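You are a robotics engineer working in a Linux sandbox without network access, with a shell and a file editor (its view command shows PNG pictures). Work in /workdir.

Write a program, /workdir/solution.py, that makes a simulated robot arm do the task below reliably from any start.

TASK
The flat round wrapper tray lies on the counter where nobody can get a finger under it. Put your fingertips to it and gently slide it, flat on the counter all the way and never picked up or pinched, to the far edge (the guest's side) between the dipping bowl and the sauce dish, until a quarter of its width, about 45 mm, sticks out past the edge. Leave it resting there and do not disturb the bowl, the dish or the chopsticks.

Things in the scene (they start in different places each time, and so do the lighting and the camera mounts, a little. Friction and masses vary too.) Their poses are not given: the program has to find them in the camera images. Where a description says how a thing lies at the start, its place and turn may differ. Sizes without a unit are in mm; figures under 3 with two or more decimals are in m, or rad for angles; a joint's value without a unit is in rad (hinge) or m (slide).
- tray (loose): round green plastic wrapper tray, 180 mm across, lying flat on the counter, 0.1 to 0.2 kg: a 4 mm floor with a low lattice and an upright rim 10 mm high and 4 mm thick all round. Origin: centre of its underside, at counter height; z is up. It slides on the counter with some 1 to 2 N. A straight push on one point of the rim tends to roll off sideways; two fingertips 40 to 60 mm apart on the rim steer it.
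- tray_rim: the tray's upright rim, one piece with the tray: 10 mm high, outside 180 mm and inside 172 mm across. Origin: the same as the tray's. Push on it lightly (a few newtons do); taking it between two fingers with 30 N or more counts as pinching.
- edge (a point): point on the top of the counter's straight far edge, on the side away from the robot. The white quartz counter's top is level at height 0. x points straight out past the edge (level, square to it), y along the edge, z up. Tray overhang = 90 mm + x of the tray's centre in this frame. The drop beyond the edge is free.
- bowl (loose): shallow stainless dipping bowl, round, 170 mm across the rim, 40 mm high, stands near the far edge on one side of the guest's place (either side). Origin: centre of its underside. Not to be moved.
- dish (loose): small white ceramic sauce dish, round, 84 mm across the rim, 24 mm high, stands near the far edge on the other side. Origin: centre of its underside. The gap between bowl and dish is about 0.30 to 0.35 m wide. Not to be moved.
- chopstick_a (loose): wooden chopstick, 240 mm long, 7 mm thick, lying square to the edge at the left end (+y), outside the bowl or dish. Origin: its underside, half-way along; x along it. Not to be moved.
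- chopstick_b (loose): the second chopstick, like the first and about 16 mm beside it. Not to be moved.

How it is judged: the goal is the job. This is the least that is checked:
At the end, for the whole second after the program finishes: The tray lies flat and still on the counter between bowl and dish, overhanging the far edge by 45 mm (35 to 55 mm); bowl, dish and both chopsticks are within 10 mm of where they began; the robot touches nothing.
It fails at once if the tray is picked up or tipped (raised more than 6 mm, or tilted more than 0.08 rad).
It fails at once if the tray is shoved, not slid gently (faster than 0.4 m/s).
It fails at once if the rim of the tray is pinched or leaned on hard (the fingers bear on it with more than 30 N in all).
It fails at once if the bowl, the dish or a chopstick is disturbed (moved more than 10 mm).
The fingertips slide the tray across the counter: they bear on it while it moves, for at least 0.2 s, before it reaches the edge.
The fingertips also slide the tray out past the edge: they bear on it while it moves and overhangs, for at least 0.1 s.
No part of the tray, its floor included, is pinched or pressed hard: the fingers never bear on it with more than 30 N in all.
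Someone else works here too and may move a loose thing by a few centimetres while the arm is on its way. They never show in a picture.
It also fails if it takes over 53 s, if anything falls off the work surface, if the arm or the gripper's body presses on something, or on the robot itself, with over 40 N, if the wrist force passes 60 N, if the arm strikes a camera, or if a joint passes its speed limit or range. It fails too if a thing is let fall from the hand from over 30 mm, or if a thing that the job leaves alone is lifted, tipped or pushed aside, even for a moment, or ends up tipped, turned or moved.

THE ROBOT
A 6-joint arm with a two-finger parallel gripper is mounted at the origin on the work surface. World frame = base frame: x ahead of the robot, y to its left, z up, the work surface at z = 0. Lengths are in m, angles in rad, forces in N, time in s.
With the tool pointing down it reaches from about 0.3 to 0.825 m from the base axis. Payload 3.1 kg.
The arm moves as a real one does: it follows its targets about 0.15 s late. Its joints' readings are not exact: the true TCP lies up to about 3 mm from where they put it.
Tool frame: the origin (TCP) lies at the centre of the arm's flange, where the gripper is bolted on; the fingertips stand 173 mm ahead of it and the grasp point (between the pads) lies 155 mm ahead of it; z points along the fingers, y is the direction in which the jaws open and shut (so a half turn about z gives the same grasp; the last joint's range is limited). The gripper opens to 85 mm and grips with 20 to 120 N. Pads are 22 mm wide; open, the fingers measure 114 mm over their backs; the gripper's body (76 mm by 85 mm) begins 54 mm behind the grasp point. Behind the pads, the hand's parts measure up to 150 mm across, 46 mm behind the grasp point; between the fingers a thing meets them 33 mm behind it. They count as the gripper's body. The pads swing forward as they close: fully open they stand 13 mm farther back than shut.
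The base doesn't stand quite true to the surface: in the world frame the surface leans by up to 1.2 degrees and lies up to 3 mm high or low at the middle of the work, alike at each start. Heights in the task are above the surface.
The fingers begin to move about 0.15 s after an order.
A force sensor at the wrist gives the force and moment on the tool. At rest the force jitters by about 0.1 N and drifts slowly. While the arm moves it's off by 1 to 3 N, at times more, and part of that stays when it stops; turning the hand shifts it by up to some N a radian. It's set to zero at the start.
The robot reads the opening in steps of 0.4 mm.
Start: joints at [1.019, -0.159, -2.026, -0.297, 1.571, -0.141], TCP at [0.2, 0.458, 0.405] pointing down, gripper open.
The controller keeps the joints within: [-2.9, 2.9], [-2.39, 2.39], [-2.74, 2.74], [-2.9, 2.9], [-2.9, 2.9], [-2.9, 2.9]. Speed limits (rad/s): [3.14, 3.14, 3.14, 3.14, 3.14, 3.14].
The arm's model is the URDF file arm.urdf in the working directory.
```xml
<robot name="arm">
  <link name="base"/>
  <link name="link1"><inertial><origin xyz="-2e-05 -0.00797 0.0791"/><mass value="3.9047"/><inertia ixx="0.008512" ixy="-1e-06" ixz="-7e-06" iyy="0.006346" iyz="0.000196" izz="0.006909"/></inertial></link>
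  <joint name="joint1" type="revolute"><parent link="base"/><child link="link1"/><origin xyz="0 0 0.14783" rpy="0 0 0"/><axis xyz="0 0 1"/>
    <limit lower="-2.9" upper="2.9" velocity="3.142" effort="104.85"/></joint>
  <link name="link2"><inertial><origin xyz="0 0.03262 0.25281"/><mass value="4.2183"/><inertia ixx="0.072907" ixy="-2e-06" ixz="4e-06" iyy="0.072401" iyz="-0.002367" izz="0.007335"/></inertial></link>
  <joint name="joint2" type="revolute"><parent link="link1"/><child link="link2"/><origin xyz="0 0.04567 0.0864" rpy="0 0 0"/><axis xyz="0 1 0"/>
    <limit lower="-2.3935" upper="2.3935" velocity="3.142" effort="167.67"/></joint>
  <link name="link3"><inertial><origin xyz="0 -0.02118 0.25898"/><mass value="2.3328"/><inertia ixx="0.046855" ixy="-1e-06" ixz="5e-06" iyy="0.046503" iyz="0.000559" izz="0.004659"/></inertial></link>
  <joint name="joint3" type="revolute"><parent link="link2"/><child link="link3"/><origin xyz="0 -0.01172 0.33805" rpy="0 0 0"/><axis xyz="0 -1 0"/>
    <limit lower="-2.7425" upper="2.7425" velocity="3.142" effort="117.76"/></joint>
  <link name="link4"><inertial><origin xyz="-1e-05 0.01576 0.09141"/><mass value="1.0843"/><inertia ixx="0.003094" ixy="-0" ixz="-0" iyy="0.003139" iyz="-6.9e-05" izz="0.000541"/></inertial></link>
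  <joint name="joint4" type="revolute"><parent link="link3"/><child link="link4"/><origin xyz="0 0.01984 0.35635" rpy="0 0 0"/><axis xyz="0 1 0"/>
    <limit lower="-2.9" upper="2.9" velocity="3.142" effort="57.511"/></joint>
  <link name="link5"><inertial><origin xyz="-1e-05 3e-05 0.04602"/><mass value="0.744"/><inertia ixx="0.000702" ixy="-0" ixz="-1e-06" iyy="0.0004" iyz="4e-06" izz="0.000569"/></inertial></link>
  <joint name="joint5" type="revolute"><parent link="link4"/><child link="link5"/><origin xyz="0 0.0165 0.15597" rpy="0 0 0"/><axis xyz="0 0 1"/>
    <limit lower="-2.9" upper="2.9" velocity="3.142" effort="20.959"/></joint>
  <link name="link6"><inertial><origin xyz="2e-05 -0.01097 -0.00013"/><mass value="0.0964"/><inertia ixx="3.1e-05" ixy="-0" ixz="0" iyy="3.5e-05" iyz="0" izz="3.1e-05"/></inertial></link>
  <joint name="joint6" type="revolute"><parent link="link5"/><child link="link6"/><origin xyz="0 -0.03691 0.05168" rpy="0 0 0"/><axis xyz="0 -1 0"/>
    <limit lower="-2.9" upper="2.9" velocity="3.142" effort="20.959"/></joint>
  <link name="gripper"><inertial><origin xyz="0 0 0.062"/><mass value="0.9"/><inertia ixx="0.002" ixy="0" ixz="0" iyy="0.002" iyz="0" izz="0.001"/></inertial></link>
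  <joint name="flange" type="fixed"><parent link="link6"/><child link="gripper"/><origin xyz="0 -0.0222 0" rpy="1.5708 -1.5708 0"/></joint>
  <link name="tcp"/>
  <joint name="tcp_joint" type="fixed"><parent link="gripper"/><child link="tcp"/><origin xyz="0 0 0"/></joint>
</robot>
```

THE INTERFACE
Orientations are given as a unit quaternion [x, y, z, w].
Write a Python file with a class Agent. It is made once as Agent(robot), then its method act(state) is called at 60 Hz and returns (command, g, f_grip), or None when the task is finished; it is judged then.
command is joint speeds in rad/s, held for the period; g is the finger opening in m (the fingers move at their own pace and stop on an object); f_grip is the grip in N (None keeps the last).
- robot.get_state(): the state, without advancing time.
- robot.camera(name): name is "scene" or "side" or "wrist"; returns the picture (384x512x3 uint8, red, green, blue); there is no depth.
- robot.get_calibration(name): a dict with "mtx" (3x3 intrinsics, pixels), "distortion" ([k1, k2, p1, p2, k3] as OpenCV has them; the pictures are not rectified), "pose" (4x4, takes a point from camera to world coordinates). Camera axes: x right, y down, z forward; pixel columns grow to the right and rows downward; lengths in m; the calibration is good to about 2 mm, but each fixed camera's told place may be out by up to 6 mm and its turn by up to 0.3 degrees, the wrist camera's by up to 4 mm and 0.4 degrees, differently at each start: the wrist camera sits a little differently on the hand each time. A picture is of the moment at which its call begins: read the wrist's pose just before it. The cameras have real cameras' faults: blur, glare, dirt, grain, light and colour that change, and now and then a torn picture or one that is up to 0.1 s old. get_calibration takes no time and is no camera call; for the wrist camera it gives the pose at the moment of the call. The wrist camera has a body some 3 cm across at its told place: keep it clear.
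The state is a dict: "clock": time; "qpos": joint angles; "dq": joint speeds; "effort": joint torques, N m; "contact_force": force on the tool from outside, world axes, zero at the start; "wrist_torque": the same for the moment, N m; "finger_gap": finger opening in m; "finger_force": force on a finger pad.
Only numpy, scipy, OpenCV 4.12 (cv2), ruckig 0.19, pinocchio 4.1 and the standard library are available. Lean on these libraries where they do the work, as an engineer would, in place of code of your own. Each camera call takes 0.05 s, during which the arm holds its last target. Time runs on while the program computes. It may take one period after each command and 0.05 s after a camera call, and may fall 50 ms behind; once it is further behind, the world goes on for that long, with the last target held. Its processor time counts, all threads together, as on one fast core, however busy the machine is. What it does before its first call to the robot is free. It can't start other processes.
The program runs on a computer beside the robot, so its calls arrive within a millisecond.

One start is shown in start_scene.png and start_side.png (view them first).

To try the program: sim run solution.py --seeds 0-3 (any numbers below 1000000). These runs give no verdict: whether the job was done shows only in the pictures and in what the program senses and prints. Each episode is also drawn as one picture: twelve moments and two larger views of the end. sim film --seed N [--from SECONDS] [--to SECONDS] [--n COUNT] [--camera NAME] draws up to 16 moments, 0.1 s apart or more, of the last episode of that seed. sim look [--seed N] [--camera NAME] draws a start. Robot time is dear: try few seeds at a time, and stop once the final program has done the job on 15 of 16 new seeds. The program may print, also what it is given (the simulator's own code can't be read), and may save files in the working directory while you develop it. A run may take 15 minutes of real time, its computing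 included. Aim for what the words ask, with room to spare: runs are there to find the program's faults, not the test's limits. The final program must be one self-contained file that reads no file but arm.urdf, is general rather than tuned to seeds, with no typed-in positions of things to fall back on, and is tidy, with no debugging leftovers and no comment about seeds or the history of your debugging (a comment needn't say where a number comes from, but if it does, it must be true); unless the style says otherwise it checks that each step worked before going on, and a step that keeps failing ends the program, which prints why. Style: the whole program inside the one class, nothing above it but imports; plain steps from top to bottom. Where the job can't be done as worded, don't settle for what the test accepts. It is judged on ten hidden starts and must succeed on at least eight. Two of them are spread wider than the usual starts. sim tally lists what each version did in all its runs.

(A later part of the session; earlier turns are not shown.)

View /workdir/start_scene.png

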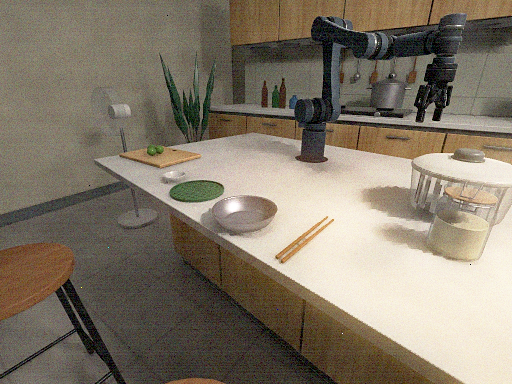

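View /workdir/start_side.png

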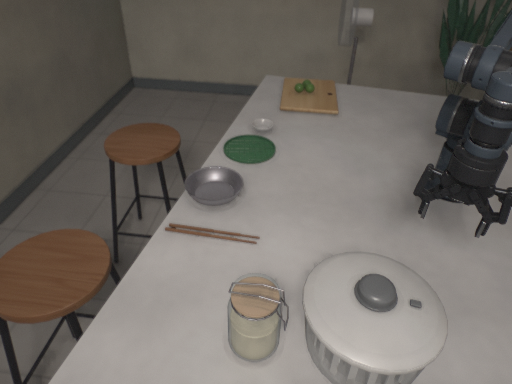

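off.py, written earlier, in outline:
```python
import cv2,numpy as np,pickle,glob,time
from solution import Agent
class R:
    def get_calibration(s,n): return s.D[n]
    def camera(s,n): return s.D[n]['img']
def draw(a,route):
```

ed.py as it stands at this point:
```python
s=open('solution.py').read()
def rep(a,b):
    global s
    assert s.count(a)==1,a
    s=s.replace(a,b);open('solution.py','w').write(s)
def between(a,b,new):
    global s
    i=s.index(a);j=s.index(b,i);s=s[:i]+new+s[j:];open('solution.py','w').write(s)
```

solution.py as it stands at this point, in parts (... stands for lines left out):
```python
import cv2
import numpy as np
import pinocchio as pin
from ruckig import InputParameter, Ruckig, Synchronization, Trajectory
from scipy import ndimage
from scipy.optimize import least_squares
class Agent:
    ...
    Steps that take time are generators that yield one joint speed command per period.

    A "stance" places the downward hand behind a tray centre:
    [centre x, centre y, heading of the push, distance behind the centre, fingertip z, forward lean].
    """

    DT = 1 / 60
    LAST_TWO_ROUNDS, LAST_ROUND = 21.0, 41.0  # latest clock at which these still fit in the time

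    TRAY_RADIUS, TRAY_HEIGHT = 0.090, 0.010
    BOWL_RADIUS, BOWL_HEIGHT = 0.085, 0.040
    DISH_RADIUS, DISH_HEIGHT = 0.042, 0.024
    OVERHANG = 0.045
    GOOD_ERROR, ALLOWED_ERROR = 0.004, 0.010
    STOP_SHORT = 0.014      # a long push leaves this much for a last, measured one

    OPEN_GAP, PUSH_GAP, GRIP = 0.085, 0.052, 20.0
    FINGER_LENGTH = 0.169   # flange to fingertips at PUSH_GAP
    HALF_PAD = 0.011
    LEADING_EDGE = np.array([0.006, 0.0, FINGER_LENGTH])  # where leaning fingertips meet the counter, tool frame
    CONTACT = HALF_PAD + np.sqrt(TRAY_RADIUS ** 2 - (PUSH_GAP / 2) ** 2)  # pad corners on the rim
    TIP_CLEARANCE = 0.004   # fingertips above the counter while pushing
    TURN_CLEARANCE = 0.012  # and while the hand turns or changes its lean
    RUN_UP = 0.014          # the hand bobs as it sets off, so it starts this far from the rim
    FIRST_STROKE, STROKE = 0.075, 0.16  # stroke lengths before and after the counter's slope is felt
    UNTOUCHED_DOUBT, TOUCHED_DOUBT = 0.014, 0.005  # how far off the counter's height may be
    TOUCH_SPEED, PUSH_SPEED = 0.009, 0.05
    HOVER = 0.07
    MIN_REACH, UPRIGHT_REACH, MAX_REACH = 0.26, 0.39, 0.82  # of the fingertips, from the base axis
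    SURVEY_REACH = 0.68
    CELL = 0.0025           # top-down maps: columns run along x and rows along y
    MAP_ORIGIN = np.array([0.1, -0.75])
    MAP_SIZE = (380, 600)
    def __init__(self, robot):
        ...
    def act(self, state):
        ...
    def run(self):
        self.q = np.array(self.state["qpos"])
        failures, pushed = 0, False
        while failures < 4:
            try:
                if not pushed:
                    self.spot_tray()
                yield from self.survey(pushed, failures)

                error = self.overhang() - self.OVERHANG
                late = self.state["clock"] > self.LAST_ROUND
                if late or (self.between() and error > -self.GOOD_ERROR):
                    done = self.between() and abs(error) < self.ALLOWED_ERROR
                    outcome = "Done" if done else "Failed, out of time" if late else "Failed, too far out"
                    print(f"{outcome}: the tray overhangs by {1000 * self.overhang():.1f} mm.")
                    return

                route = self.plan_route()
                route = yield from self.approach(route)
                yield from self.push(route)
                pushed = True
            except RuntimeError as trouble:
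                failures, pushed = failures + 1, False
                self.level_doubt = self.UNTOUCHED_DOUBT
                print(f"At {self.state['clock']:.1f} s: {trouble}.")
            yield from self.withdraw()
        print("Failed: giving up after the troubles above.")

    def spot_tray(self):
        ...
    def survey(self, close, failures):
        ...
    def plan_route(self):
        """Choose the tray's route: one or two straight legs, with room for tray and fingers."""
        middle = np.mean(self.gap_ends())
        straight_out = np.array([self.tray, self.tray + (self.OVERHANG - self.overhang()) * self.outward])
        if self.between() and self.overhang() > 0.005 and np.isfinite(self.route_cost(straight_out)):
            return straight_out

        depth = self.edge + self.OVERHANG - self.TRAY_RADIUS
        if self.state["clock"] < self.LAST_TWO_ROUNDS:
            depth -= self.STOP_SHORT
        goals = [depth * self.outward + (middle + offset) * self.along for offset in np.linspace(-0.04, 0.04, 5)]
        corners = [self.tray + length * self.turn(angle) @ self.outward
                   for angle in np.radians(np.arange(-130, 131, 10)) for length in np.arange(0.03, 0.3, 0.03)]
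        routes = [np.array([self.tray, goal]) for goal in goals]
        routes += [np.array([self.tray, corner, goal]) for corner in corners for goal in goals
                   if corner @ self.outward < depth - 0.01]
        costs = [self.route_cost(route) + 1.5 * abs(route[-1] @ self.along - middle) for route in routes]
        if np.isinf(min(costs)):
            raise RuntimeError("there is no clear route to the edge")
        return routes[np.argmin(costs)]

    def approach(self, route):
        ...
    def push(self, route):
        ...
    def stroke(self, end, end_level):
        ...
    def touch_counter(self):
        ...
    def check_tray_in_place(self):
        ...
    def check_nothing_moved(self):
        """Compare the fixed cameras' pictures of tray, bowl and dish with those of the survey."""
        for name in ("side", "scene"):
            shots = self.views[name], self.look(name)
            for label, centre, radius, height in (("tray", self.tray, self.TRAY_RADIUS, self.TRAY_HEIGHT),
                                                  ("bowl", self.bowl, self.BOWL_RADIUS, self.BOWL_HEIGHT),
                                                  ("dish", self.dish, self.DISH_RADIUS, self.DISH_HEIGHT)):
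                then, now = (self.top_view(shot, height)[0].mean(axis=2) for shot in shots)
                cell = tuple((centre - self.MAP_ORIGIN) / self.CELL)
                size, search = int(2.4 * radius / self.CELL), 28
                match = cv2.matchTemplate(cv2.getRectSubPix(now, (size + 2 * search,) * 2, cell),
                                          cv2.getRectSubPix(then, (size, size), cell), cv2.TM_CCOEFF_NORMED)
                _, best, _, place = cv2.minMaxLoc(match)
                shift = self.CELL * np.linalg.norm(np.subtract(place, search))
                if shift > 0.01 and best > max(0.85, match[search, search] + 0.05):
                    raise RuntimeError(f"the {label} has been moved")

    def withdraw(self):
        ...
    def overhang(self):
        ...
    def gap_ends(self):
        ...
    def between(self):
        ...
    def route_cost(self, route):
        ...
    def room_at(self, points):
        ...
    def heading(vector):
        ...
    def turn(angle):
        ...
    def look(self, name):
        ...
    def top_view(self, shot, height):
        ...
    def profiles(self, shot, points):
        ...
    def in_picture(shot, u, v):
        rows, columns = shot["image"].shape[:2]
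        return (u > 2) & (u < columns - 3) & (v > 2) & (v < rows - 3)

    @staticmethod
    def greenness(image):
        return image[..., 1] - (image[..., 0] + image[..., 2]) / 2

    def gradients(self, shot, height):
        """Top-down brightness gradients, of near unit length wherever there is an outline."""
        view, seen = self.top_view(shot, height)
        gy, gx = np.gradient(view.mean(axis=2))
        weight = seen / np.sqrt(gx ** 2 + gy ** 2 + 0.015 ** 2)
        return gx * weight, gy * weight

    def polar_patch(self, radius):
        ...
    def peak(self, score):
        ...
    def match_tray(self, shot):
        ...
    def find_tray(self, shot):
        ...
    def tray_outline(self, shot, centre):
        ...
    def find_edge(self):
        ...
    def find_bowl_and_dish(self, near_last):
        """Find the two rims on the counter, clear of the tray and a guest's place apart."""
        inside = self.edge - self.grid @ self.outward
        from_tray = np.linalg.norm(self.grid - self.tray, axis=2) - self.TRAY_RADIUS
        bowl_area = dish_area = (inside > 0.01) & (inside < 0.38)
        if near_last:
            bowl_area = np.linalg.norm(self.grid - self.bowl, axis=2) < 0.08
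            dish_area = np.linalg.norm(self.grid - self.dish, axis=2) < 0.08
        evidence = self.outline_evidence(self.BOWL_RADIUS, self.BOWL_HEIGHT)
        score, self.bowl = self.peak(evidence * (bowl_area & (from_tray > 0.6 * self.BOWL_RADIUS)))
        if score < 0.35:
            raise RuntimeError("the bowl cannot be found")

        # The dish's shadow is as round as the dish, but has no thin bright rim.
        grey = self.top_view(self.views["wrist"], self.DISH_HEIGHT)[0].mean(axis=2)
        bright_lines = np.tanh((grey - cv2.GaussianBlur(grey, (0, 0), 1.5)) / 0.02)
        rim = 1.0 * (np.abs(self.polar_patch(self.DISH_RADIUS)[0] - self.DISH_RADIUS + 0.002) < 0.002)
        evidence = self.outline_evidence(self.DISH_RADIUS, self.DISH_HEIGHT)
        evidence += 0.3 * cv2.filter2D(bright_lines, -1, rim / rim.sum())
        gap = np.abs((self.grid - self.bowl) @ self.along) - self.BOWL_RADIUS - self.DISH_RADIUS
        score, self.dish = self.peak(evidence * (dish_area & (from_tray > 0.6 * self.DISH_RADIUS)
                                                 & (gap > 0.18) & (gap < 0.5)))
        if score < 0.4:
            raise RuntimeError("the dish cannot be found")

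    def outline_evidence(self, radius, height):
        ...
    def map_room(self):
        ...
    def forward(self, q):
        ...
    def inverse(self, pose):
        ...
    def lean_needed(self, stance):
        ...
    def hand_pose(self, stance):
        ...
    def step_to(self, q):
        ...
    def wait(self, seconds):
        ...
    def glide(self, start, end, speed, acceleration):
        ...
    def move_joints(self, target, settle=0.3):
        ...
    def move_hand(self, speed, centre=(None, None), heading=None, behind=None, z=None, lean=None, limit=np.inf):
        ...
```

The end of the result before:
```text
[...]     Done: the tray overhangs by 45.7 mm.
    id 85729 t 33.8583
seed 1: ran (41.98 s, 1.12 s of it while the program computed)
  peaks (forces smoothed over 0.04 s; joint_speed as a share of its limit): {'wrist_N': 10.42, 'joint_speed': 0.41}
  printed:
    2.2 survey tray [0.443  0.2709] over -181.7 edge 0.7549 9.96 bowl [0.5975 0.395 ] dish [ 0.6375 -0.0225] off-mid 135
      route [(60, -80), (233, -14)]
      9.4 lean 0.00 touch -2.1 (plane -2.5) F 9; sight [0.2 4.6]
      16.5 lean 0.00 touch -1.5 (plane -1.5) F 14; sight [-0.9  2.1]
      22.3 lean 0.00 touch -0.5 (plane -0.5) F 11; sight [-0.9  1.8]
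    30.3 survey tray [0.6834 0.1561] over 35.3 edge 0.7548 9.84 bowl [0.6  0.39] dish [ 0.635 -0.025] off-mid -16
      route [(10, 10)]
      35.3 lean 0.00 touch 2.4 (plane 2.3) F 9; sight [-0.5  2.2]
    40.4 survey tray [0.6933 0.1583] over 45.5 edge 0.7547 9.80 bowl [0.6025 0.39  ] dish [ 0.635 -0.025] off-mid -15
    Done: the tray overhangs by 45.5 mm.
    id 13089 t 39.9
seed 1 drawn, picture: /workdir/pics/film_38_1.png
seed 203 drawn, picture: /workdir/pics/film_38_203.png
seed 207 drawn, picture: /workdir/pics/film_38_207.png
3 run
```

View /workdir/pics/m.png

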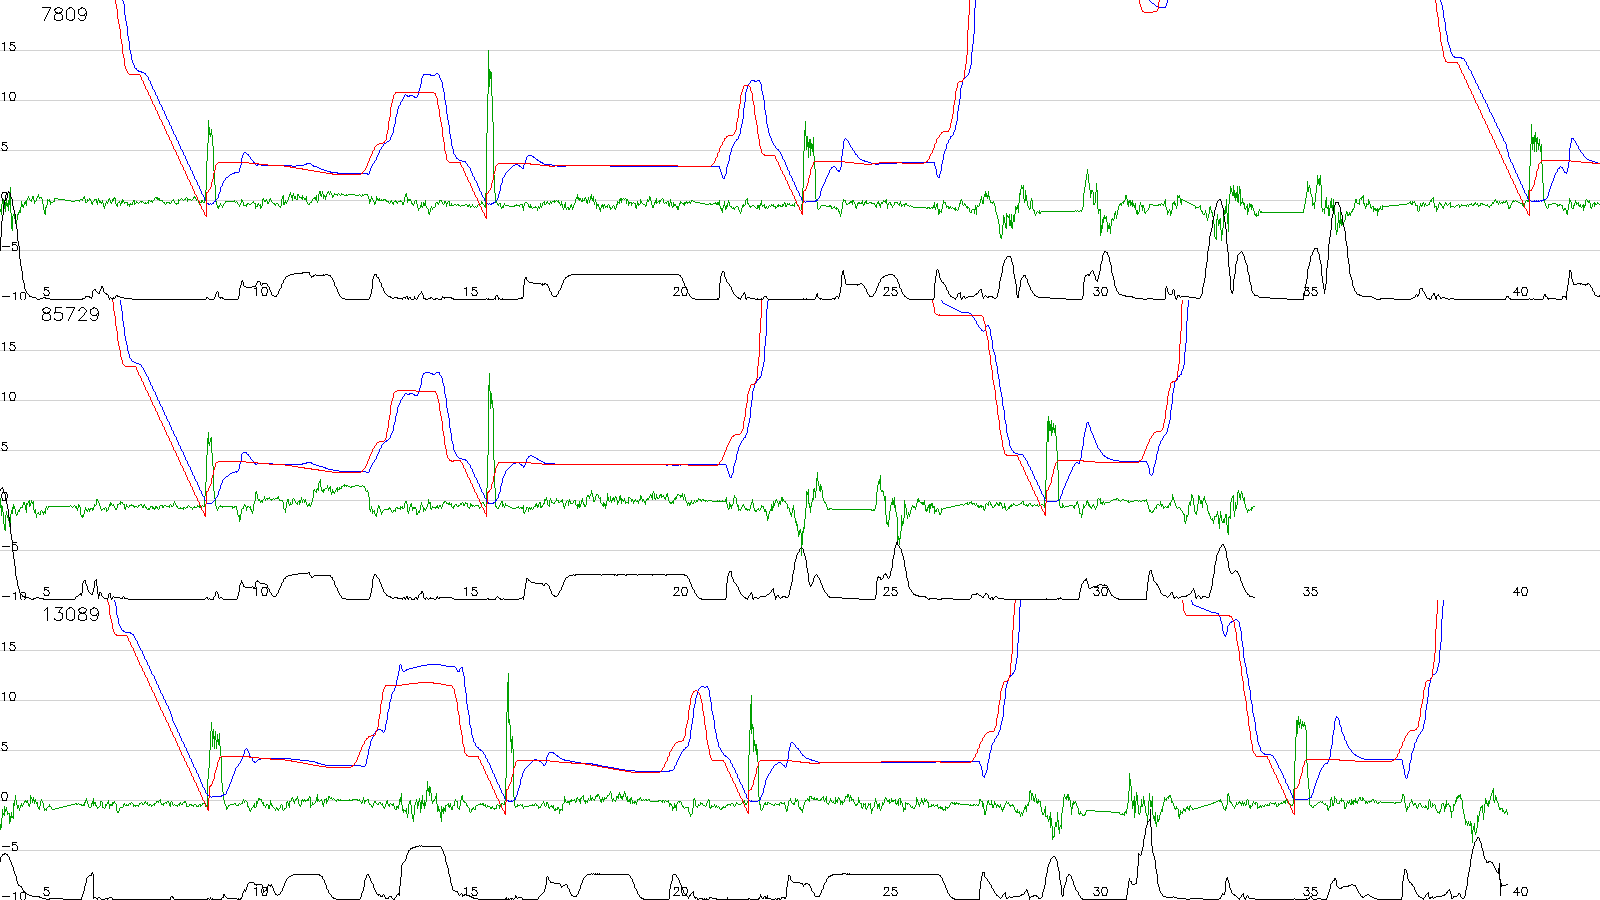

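```bash
cd /workdir; cat > off6.py <<'E'
from off import *
g=np.random.default_rng(0);still=[];moved=[]
for f in sorted(glob.glob('data/r_*')):
    L,S=pickle.load(open(f,'rb'));last={}
    for s in S:
        if not s['low']:last[s['name']]=dict(s,img=s['image']);continue
        if s['name']=='wrist':continue
        r=R();r.D=dict(last);a=Agent(r);a.level=s['level'];a.views={n:a.look(n) for n in r.D};a.tray=a.find_tray(a.views['wrist']);a.find_edge();a.find_bowl_and_dish(False)
        r.D[s['name']]=dict(s,img=s['image']);nw=a.look(s['name'])
        for i,(c,rad,h) in enumerate(((a.tray,.09,.01),(a.bowl,.085,.04),(a.dish,.042,.024))):
            then,now=(a.top_view(x,h)[0].mean(2) for x in(a.views[s['name']],nw));cell=tuple((c-a.MAP_ORIGIN)/a.CELL);n=int(2.4*rad/a.CELL)
            m=cv2.matchTemplate(cv2.getRectSubPix(now,(n+56,)*2,cell),cv2.getRectSubPix(then,(n,n),cell),cv2.TM_CCOEFF_NORMED);_,b,_,p=cv2.minMaxLoc(m)
            if np.hypot(p[0]-28,p[1]-28)>2:print(f,round(s['t']),s['name'],i,'best %.2f zero %.2f'%(b,m[28,28]),np.subtract(p,28))
            else:t=g.uniform(0,7);moved.append([i,b,m[28+round(12*np.sin(t)),28+round(12*np.cos(t))]])
M=np.array(moved)
for i in range(3):print(i,(M[:,0]==i).sum(),'best',np.percentile(M[M[:,0]==i,1],[0,10,50]),'at 30mm',np.percentile(M[M[:,0]==i,2],[50,90,100]))
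E
python3 off6.py
```

```text
data/r_10145.pk 5 scene 1 best 0.63 zero 0.60 [0 3]
data/r_10145.pk 22 side 0 best 0.57 zero 0.48 [ 8 -1]
data/r_10145.pk 22 side 1 best 0.32 zero 0.00 [28 14]
data/r_10145.pk 22 scene 1 best 0.33 zero 0.19 [ 28 -28]
data/r_129.pk 22 side 0 best 0.69 zero 0.53 [ 9 -2]
data/r_129.pk 22 side 2 best 0.56 zero -0.26 [ 17 -28]
data/r_13089.pk 5 side 0 best 0.63 zero 0.51 [-11 -10]
data/r_13089.pk 32 side 2 best 0.56 zero 0.08 [ 25 -21]
data/r_1633.pk 21 side 0 best 0.57 zero 0.51 [3 0]
data/r_1633.pk 21 side 2 best 0.43 zero -0.16 [  0 -19]
data/r_1633.pk 21 scene 2 best 0.47 zero 0.40 [4 5]
data/r_16993.pk 27 side 0 best 0.74 zero 0.68 [3 0]
data/r_16993.pk 27 side 2 best 0.67 zero 0.59 [15 28]
data/r_16993.pk 27 scene 2 best 0.86 zero 0.81 [2 1]
data/r_19009.pk 22 side 0 best 0.52 zero 0.30 [12 -3]
data/r_19009.pk 22 side 2 best 0.34 zero -0.48 [-22 -28]
data/r_19009.pk 22 scene 2 best 0.49 zero 0.29 [-28 -22]
data/r_68961.pk 22 side 0 best 0.45 zero 0.34 [-22  -5]
data/r_68961.pk 22 side 1 best 0.33 zero 0.16 [-27 -28]
data/r_69281.pk 23 side 0 best 0.91 zero 0.85 [3 1]
data/r_71169.pk 20 side 0 best 0.57 zero 0.46 [ 9 -2]
data/r_71169.pk 20 side 1 best 0.32 zero 0.28 [ 1 -6]
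data/r_71169.pk 20 scene 1 best 0.88 zero 0.88 [-1 -2]
data/r_7809.pk 31 side 0 best 0.86 zero 0.82 [3 0]
data/r_7809.pk 31 side 2 best 0.90 zero 0.64 [2 5]
data/r_7809.pk 37 scene 2 best 0.88 zero 0.84 [1 2]
data/r_82881.pk 5 side 1 best 0.39 zero 0.37 [-2 -1]
data/r_82881.pk 21 side 1 best 0.40 zero 0.39 [ 0 -4]
data/r_85729.pk 5 side 0 best 0.84 zero 0.79 [ 3 -2]
data/r_85729.pk 5 scene 2 best 0.94 zero 0.91 [-1  2]
data/r_85729.pk 26 side 0 best 0.75 zero 0.65 [ 4 -2]
data/r_85729.pk 26 side 2 best 0.64 zero 0.23 [ 6 -3]
data/r_90113.pk 23 side 0 best 0.75 zero 0.69 [ 2 -1]
data/r_90113.pk 23 side 1 best 0.28 zero 0.20 [ 10 -23]
data/r_92897.pk 29 side 0 best 0.71 zero 0.56 [6 0]
0 49 best [0.466 0.833 0.967] at 30mm [0.542 0.65  0.833]
1 54 best [0.24  0.89  0.997] at 30mm [0.384 0.659 0.834]
2 51 best [0.846 0.924 0.996] at 30mm [-0.013  0.456  0.679]
```

```bash
cd /workdir; python3 - <<'E'
from ed import *
rep('''        grey = self.top_view(self.views["wrist"], self.DISH_HEIGHT)[0].mean(axis=2)
        bright_lines = np.tanh((grey - cv2.GaussianBlur(grey, (0, 0), 1.5)) / 0.02)
''','''        bright_lines = np.tanh(self.fine_detail(self.views["wrist"], self.DISH_HEIGHT) / 0.02)
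''')
rep('''    def gradients(''','''    def fine_detail(self, shot, height):
        """Top-down brightness with shading and soft shadows filtered out."""
        grey = self.top_view(shot, height)[0].mean(axis=2)
        return grey - cv2.GaussianBlur(grey, (0, 0), 1.5)

    def gradients(''')
rep("self.top_view(shot, height)[0].mean(axis=2) for shot in shots","self.fine_detail(shot, height) for shot in shots")
rep("    LAST_TWO_ROUNDS, LAST_ROUND = 21.0, 41.0  # latest clock at which these still fit in the time\n","    TIME_LIMIT = 53.0\n    ROUND_TIME, TIME_PER_METRE = 12.0, 62.0  # what a round takes\n")
rep('self.state["clock"] > self.LAST_ROUND','self.state["clock"] + self.ROUND_TIME > self.TIME_LIMIT')
rep('''        if self.state["clock"] < self.LAST_TWO_ROUNDS:''','''        distance = np.linalg.norm(depth * self.outward + middle * self.along - self.tray)
        if self.state["clock"] + 2 * self.ROUND_TIME + distance * self.TIME_PER_METRE < self.TIME_LIMIT:''')
rep("STOP_SHORT = 0.014","STOP_SHORT = 0.009");rep("= 0.004, 0.010","= 0.003, 0.010")
E
sed -i 's/a.top_view(x,h)\[0\].mean(2)/a.fine_detail(x,h)/' off6.py; python3 off6.py
```

```text
data/r_10145.pk 5 scene 1 best 0.37 zero 0.14 [17 26]
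data/r_10145.pk 22 side 1 best 0.28 zero 0.14 [-3  0]
data/r_10145.pk 22 scene 1 best 0.32 zero 0.27 [13 14]
data/r_129.pk 22 side 2 best 0.51 zero -0.20 [6 7]
data/r_13089.pk 32 side 2 best 0.45 zero 0.14 [-15 -24]
data/r_1633.pk 21 side 2 best 0.45 zero 0.28 [-24  17]
data/r_1633.pk 21 scene 2 best 0.68 zero 0.61 [3 3]
data/r_19009.pk 22 side 2 best 0.51 zero -0.05 [22  4]
data/r_7809.pk 31 side 2 best 0.76 zero 0.58 [ 3 28]
data/r_85729.pk 26 side 2 best 0.41 zero 0.35 [-21  -1]
0 63 best [0.359 0.595 0.928] at 30mm [-0.012  0.061  0.179]
1 60 best [0.199 0.413 0.99 ] at 30mm [-0.025  0.087  0.425]
2 56 best [0.78  0.868 0.988] at 30mm [0.013 0.118 0.224]
```

```bash
cd /workdir; python3 - <<'E'
from ed import *
rep("max(0.85, match[search, search] + 0.05)","max(0.65, match[search, search] + 0.4)")
E
sim run solution.py --seeds 300-307 | grep -v drawn
```

```text
seed 300: ran (33.88 s, 1.15 s of it while the program computed)
  peaks (forces smoothed over 0.04 s; joint_speed as a share of its limit): {'wrist_N': 10.3, 'joint_speed': 0.41}
  printed:
    Done: the tray overhangs by 44.2 mm.
seed 301: ran (31.96 s, 1.11 s of it while the program computed)
  peaks (forces smoothed over 0.04 s; joint_speed as a share of its limit): {'wrist_N': 11.33, 'joint_speed': 0.43}
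  printed:
    Done: the tray overhangs by 43.8 mm.
seed 302: ran (33.8 s, 1.13 s of it while the program computed)
  peaks (forces smoothed over 0.04 s; joint_speed as a share of its limit): {'wrist_N': 9.89, 'joint_speed': 0.41}
  printed:
    Done: the tray overhangs by 44.7 mm.
seed 303: ran (32.2 s, 1.2 s of it while the program computed)
  peaks (forces smoothed over 0.04 s; joint_speed as a share of its limit): {'wrist_N': 12.13, 'joint_speed': 0.44}
  printed:
    Done: the tray overhangs by 45.3 mm.
seed 304: ran (33.24 s, 1.14 s of it while the program computed)
  peaks (forces smoothed over 0.04 s; joint_speed as a share of its limit): {'wrist_N': 11.1, 'joint_speed': 0.44}
  printed:
    Done: the tray overhangs by 44.9 mm.
seed 305: ran (34.13 s, 1.14 s of it while the program computed)
  peaks (forces smoothed over 0.04 s; joint_speed as a share of its limit): {'wrist_N': 9.37, 'joint_speed': 0.41}
  printed:
    Done: the tray overhangs by 45.3 mm.
seed 306: ran (32.64 s, 1.12 s of it while the program computed)
  peaks (forces smoothed over 0.04 s; joint_speed as a share of its limit): {'wrist_N': 13.0, 'joint_speed': 0.44}
  printed:
    Done: the tray overhangs by 45.3 mm.
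seed 307: ran (34.96 s, 1.16 s of it while the program computed)
  peaks (forces smoothed over 0.04 s; joint_speed as a share of its limit): {'wrist_N': 13.06, 'joint_speed': 0.43}
  printed:
    Done: the tray overhangs by 45.1 mm.
8 run
```

```bash
cd /workdir; sim run solution.py --seeds 308-315 | grep -v drawn; python3 - <<'E'
import cv2,glob,numpy as np
A=[];B=[]
for s in range(300,316):
    im=cv2.imread(glob.glob(f'pics/film_*_{s}.png')[0]);w=cv2.resize(im[675:,:600],(440,330));cv2.putText(w,str(s),(380,20),0,.7,(0,0,255),2);A.append(w)
    a,b=(cv2.cvtColor(x,cv2.COLOR_BGR2GRAY).astype('f4') for x in(im[:225,:300],im[450:675,900:]));b*=np.median(a)/np.median(b)
    B.append(cv2.resize(np.clip(np.dstack([b,b,a]),0,255).astype('u1')[65:190,30:290],None,fx=1.7,fy=1.7,interpolation=cv2.INTER_CUBIC))
for n,X in(('m',A),('m2',B)):cv2.imwrite(f'pics/{n}.png',np.vstack([np.hstack(X[i:i+4]) for i in range(0,16,4)]))
E
```

View /workdir/pics/m.png

View /workdir/pics/m2.png

```text
seed 308: ran (23.92 s, 0.79 s of it while the program computed)
  peaks (forces smoothed over 0.04 s; joint_speed as a share of its limit): {'wrist_N': 12.67, 'joint_speed': 0.45}
  printed:
    Done: the tray overhangs by 42.1 mm.
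seed 309: ran (32.49 s, 1.14 s of it while the program computed)
  peaks (forces smoothed over 0.04 s; joint_speed as a share of its limit): {'wrist_N': 10.98, 'joint_speed': 0.44}
  printed:
    Done: the tray overhangs by 45.2 mm.
seed 310: ran (32.98 s, 1.13 s of it while the program computed)
  peaks (forces smoothed over 0.04 s; joint_speed as a share of its limit): {'wrist_N': 8.48, 'joint_speed': 0.41}
  printed:
    Done: the tray overhangs by 44.6 mm.
seed 311: ran (33.81 s, 1.12 s of it while the program computed)
  peaks (forces smoothed over 0.04 s; joint_speed as a share of its limit): {'wrist_N': 10.82, 'joint_speed': 0.45}
  printed:
    Done: the tray overhangs by 43.9 mm.
seed 312: ran (26.94 s, 1.12 s of it while the program computed)
  peaks (forces smoothed over 0.04 s; joint_speed as a share of its limit): {'wrist_N': 9.13, 'joint_speed': 0.42}
  printed:
    Done: the tray overhangs by 44.8 mm.
seed 313: ran (22.67 s, 0.76 s of it while the program computed)
  peaks (forces smoothed over 0.04 s; joint_speed as a share of its limit): {'wrist_N': 11.25, 'joint_speed': 0.43}
  printed:
    Done: the tray overhangs by 43.0 mm.
seed 314: ran (42.43 s, 1.49 s of it while the program computed)
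  peaks (forces smoothed over 0.04 s; joint_speed as a share of its limit): {'wrist_N': 10.43, 'joint_speed': 0.43}
  printed:
    Done: the tray overhangs by 42.8 mm.
seed 315: ran (34.24 s, 1.16 s of it while the program computed)
  peaks (forces smoothed over 0.04 s; joint_speed as a share of its limit): {'wrist_N': 9.96, 'joint_speed': 0.41}
  printed:
    Done: the tray overhangs by 45.0 mm.
8 run
```

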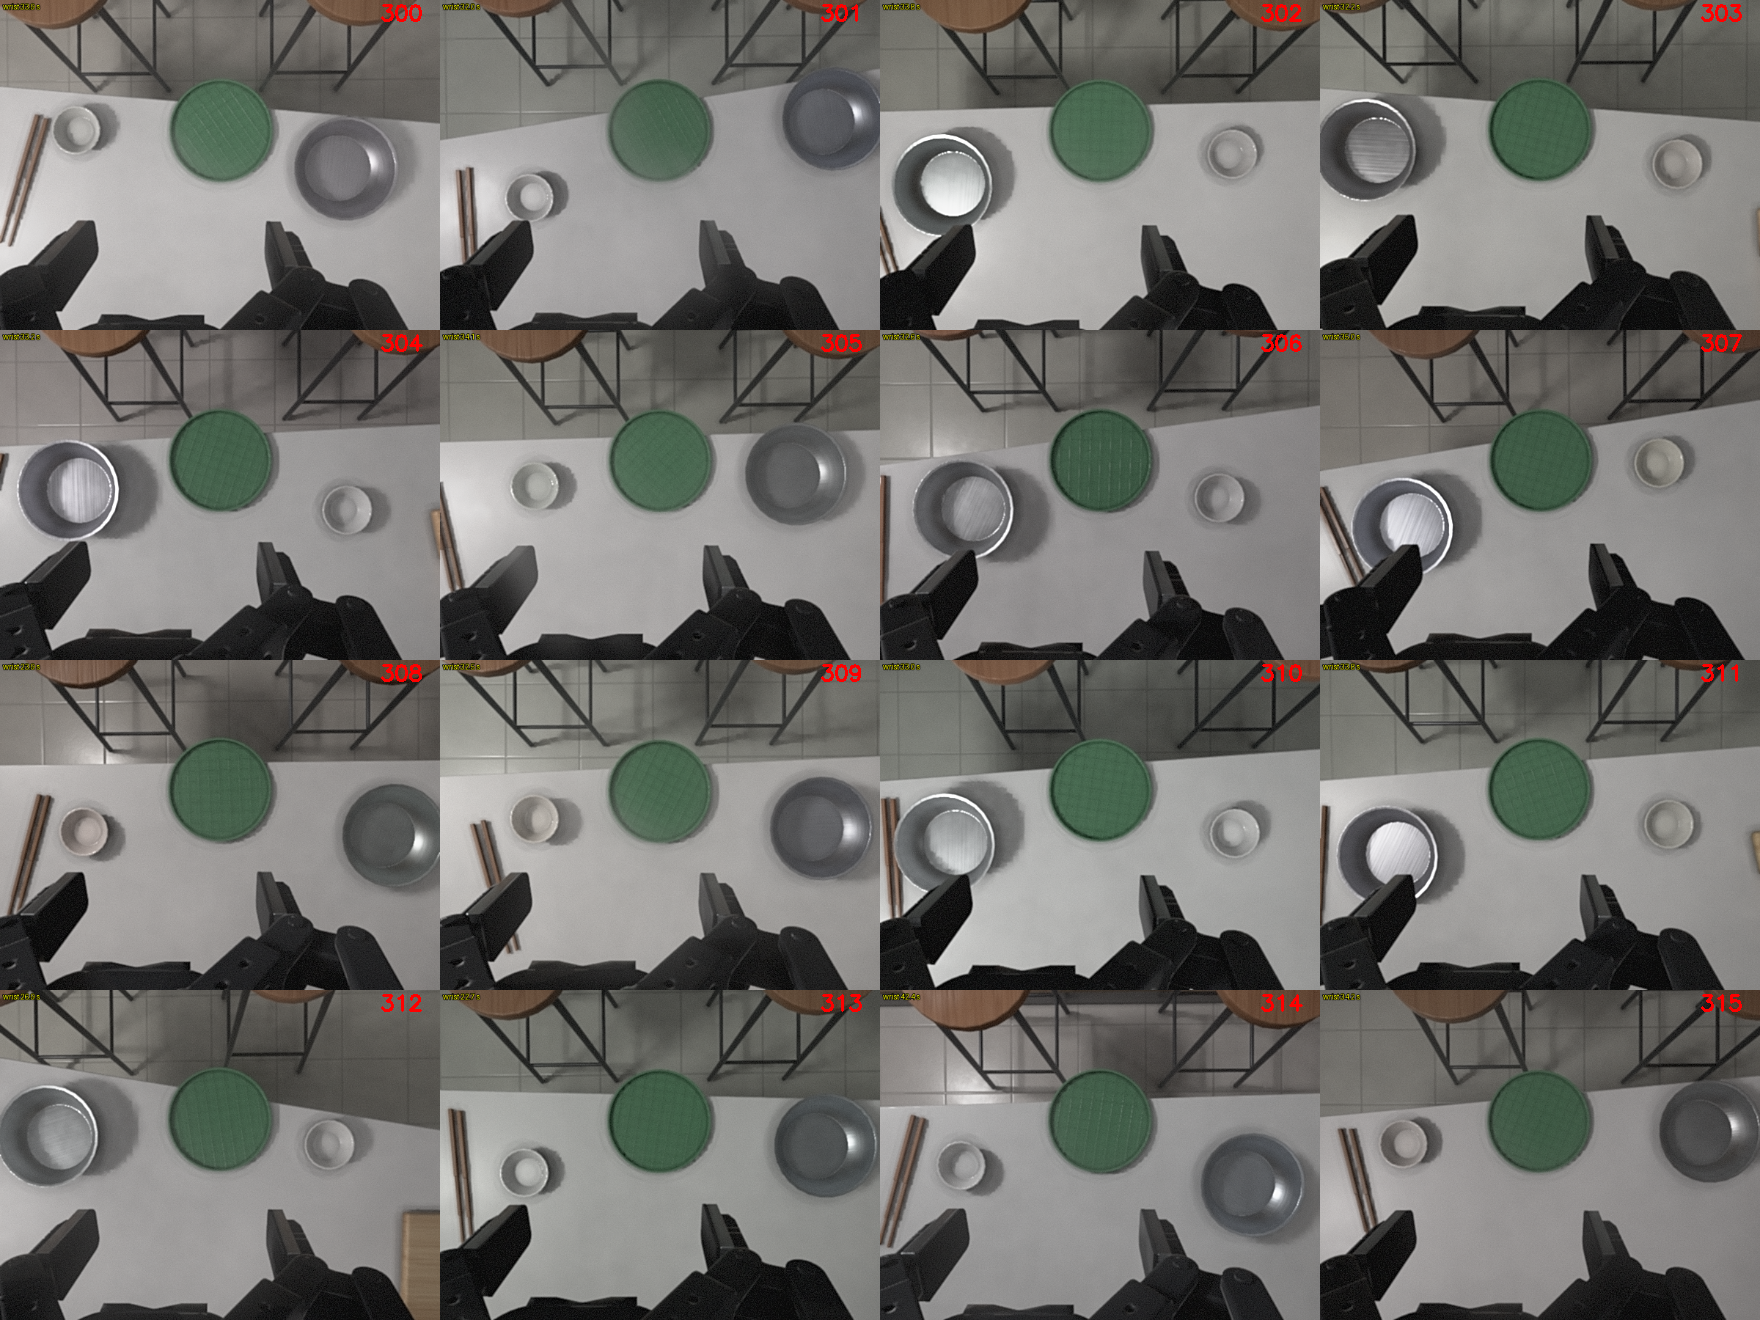

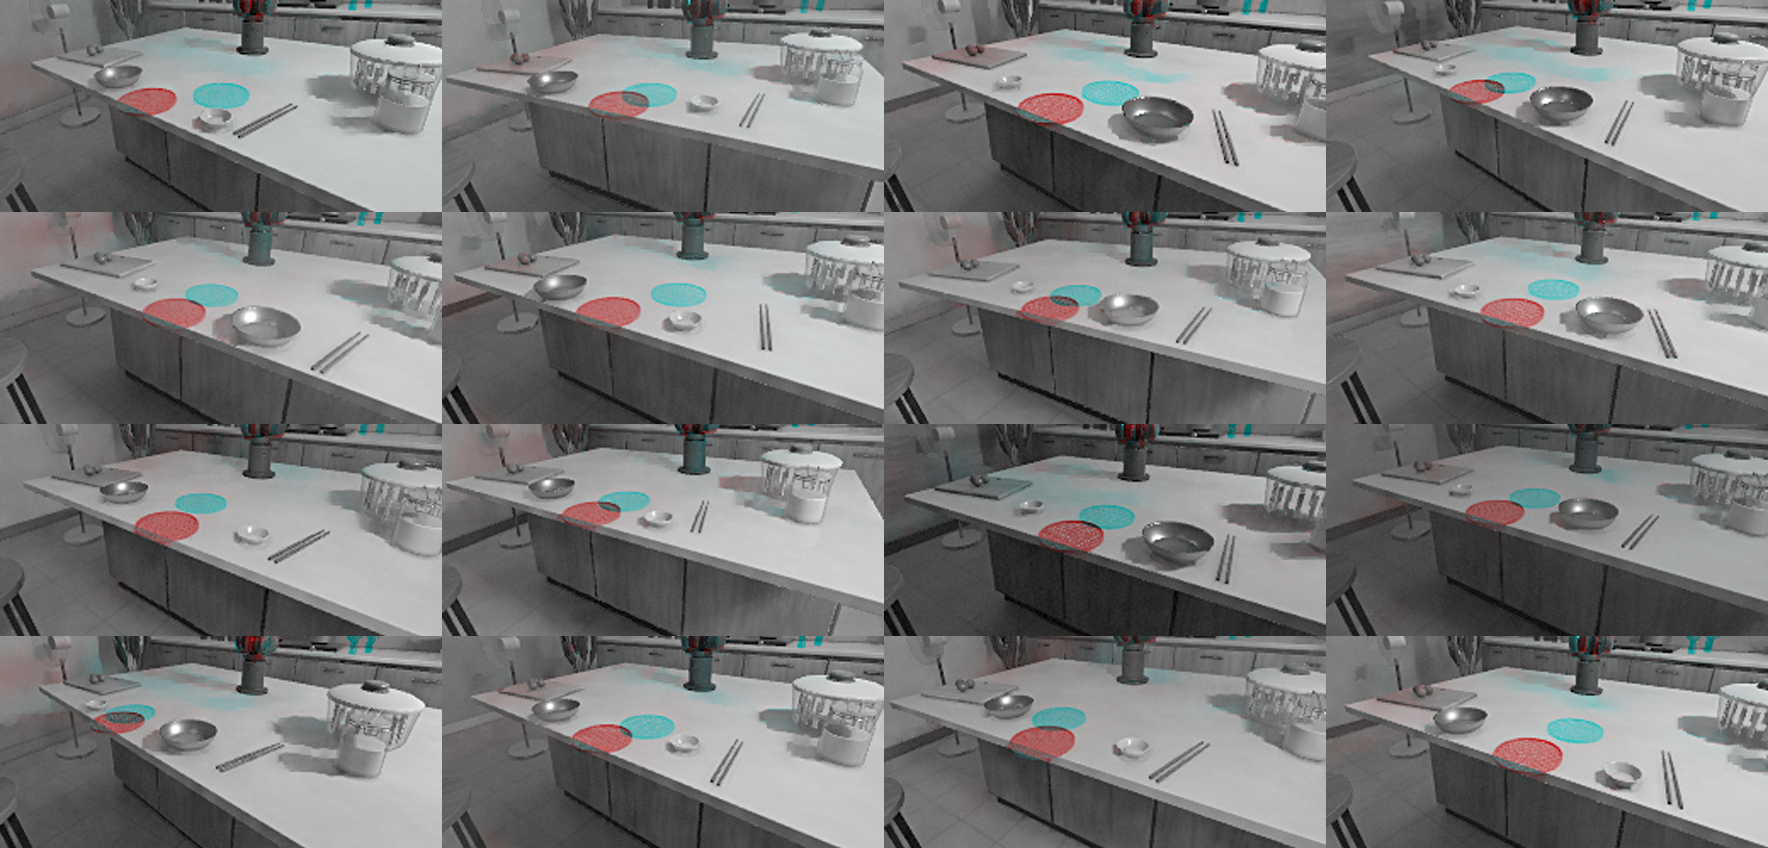

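```bash
cd /workdir; sim tally solution.py; rm -rf dev*.py off*.py probe*.py ed.py plot.py o.txt data __pycache__; grep -n -i "seed\|open(\|imwrite\|print(" solution.py; ls
```

```text
versions 1-2: 9 runs
version 3, dev.py: 1 runs, on seeds 1; peak wrist force 9 N, highest fall 0 mm, largest shift of a thing to be left alone 0 mm
version 4, dev.py: 2 runs, on seeds 0-1; peak wrist force 11 N, highest fall 0 mm, largest shift of a thing to be left alone 0 mm
version 5, dev.py: 4 runs, on seeds 4-7; peak wrist force 12 N, highest fall 0 mm, largest shift of a thing to be left alone 0 mm
version 6, dev.py: 4 runs, on seeds 100-103; peak wrist force 12 N, highest fall 0 mm, largest shift of a thing to be left alone 0 mm
version 7, dev.py: 3 runs, on seeds 19,26,102; peak wrist force 14 N, highest fall 0 mm, largest shift of a thing to be left alone 0 mm
version 8, dev2.py: 1 runs, on seeds 2; peak wrist force 60 N, highest fall 0 mm, largest shift of a thing to be left alone 0 mm
version 9, dev2.py: 1 runs, on seeds 2; peak wrist force 61 N, highest fall 0 mm, largest shift of a thing to be left alone 0 mm
version 10, dev2.py: 1 runs, on seeds 2; peak wrist force 9 N, highest fall 0 mm, largest shift of a thing to be left alone 0 mm
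version 11, solution.py: 8 runs, on seeds 200-207; peak wrist force 61 N, highest fall 0 mm, largest shift of a thing to be left alone 0 mm
version 12, dev2.py: 1 runs, on seeds 203; peak wrist force 61 N, highest fall 0 mm, largest shift of a thing to be left alone 0 mm
version 13, dev.py: 3 runs, on seeds 1,203,207; peak wrist force 15 N, highest fall 0 mm, largest shift of a thing to be left alone 0 mm
version 14, solution.py as it stands: 16 runs, on seeds 300-315; peak wrist force 13 N, highest fall 0 mm, largest shift of a thing to be left alone 0 mm
88:                    print(f"{outcome}: the tray overhangs by {1000 * self.overhang():.1f} mm.")
98:                print(f"At {self.state['clock']:.1f} s: {trouble}.")
100:        print("Failed: giving up after the troubles above.")
arm.urdf
pics
solution.py
start_scene.png
start_side.png
```

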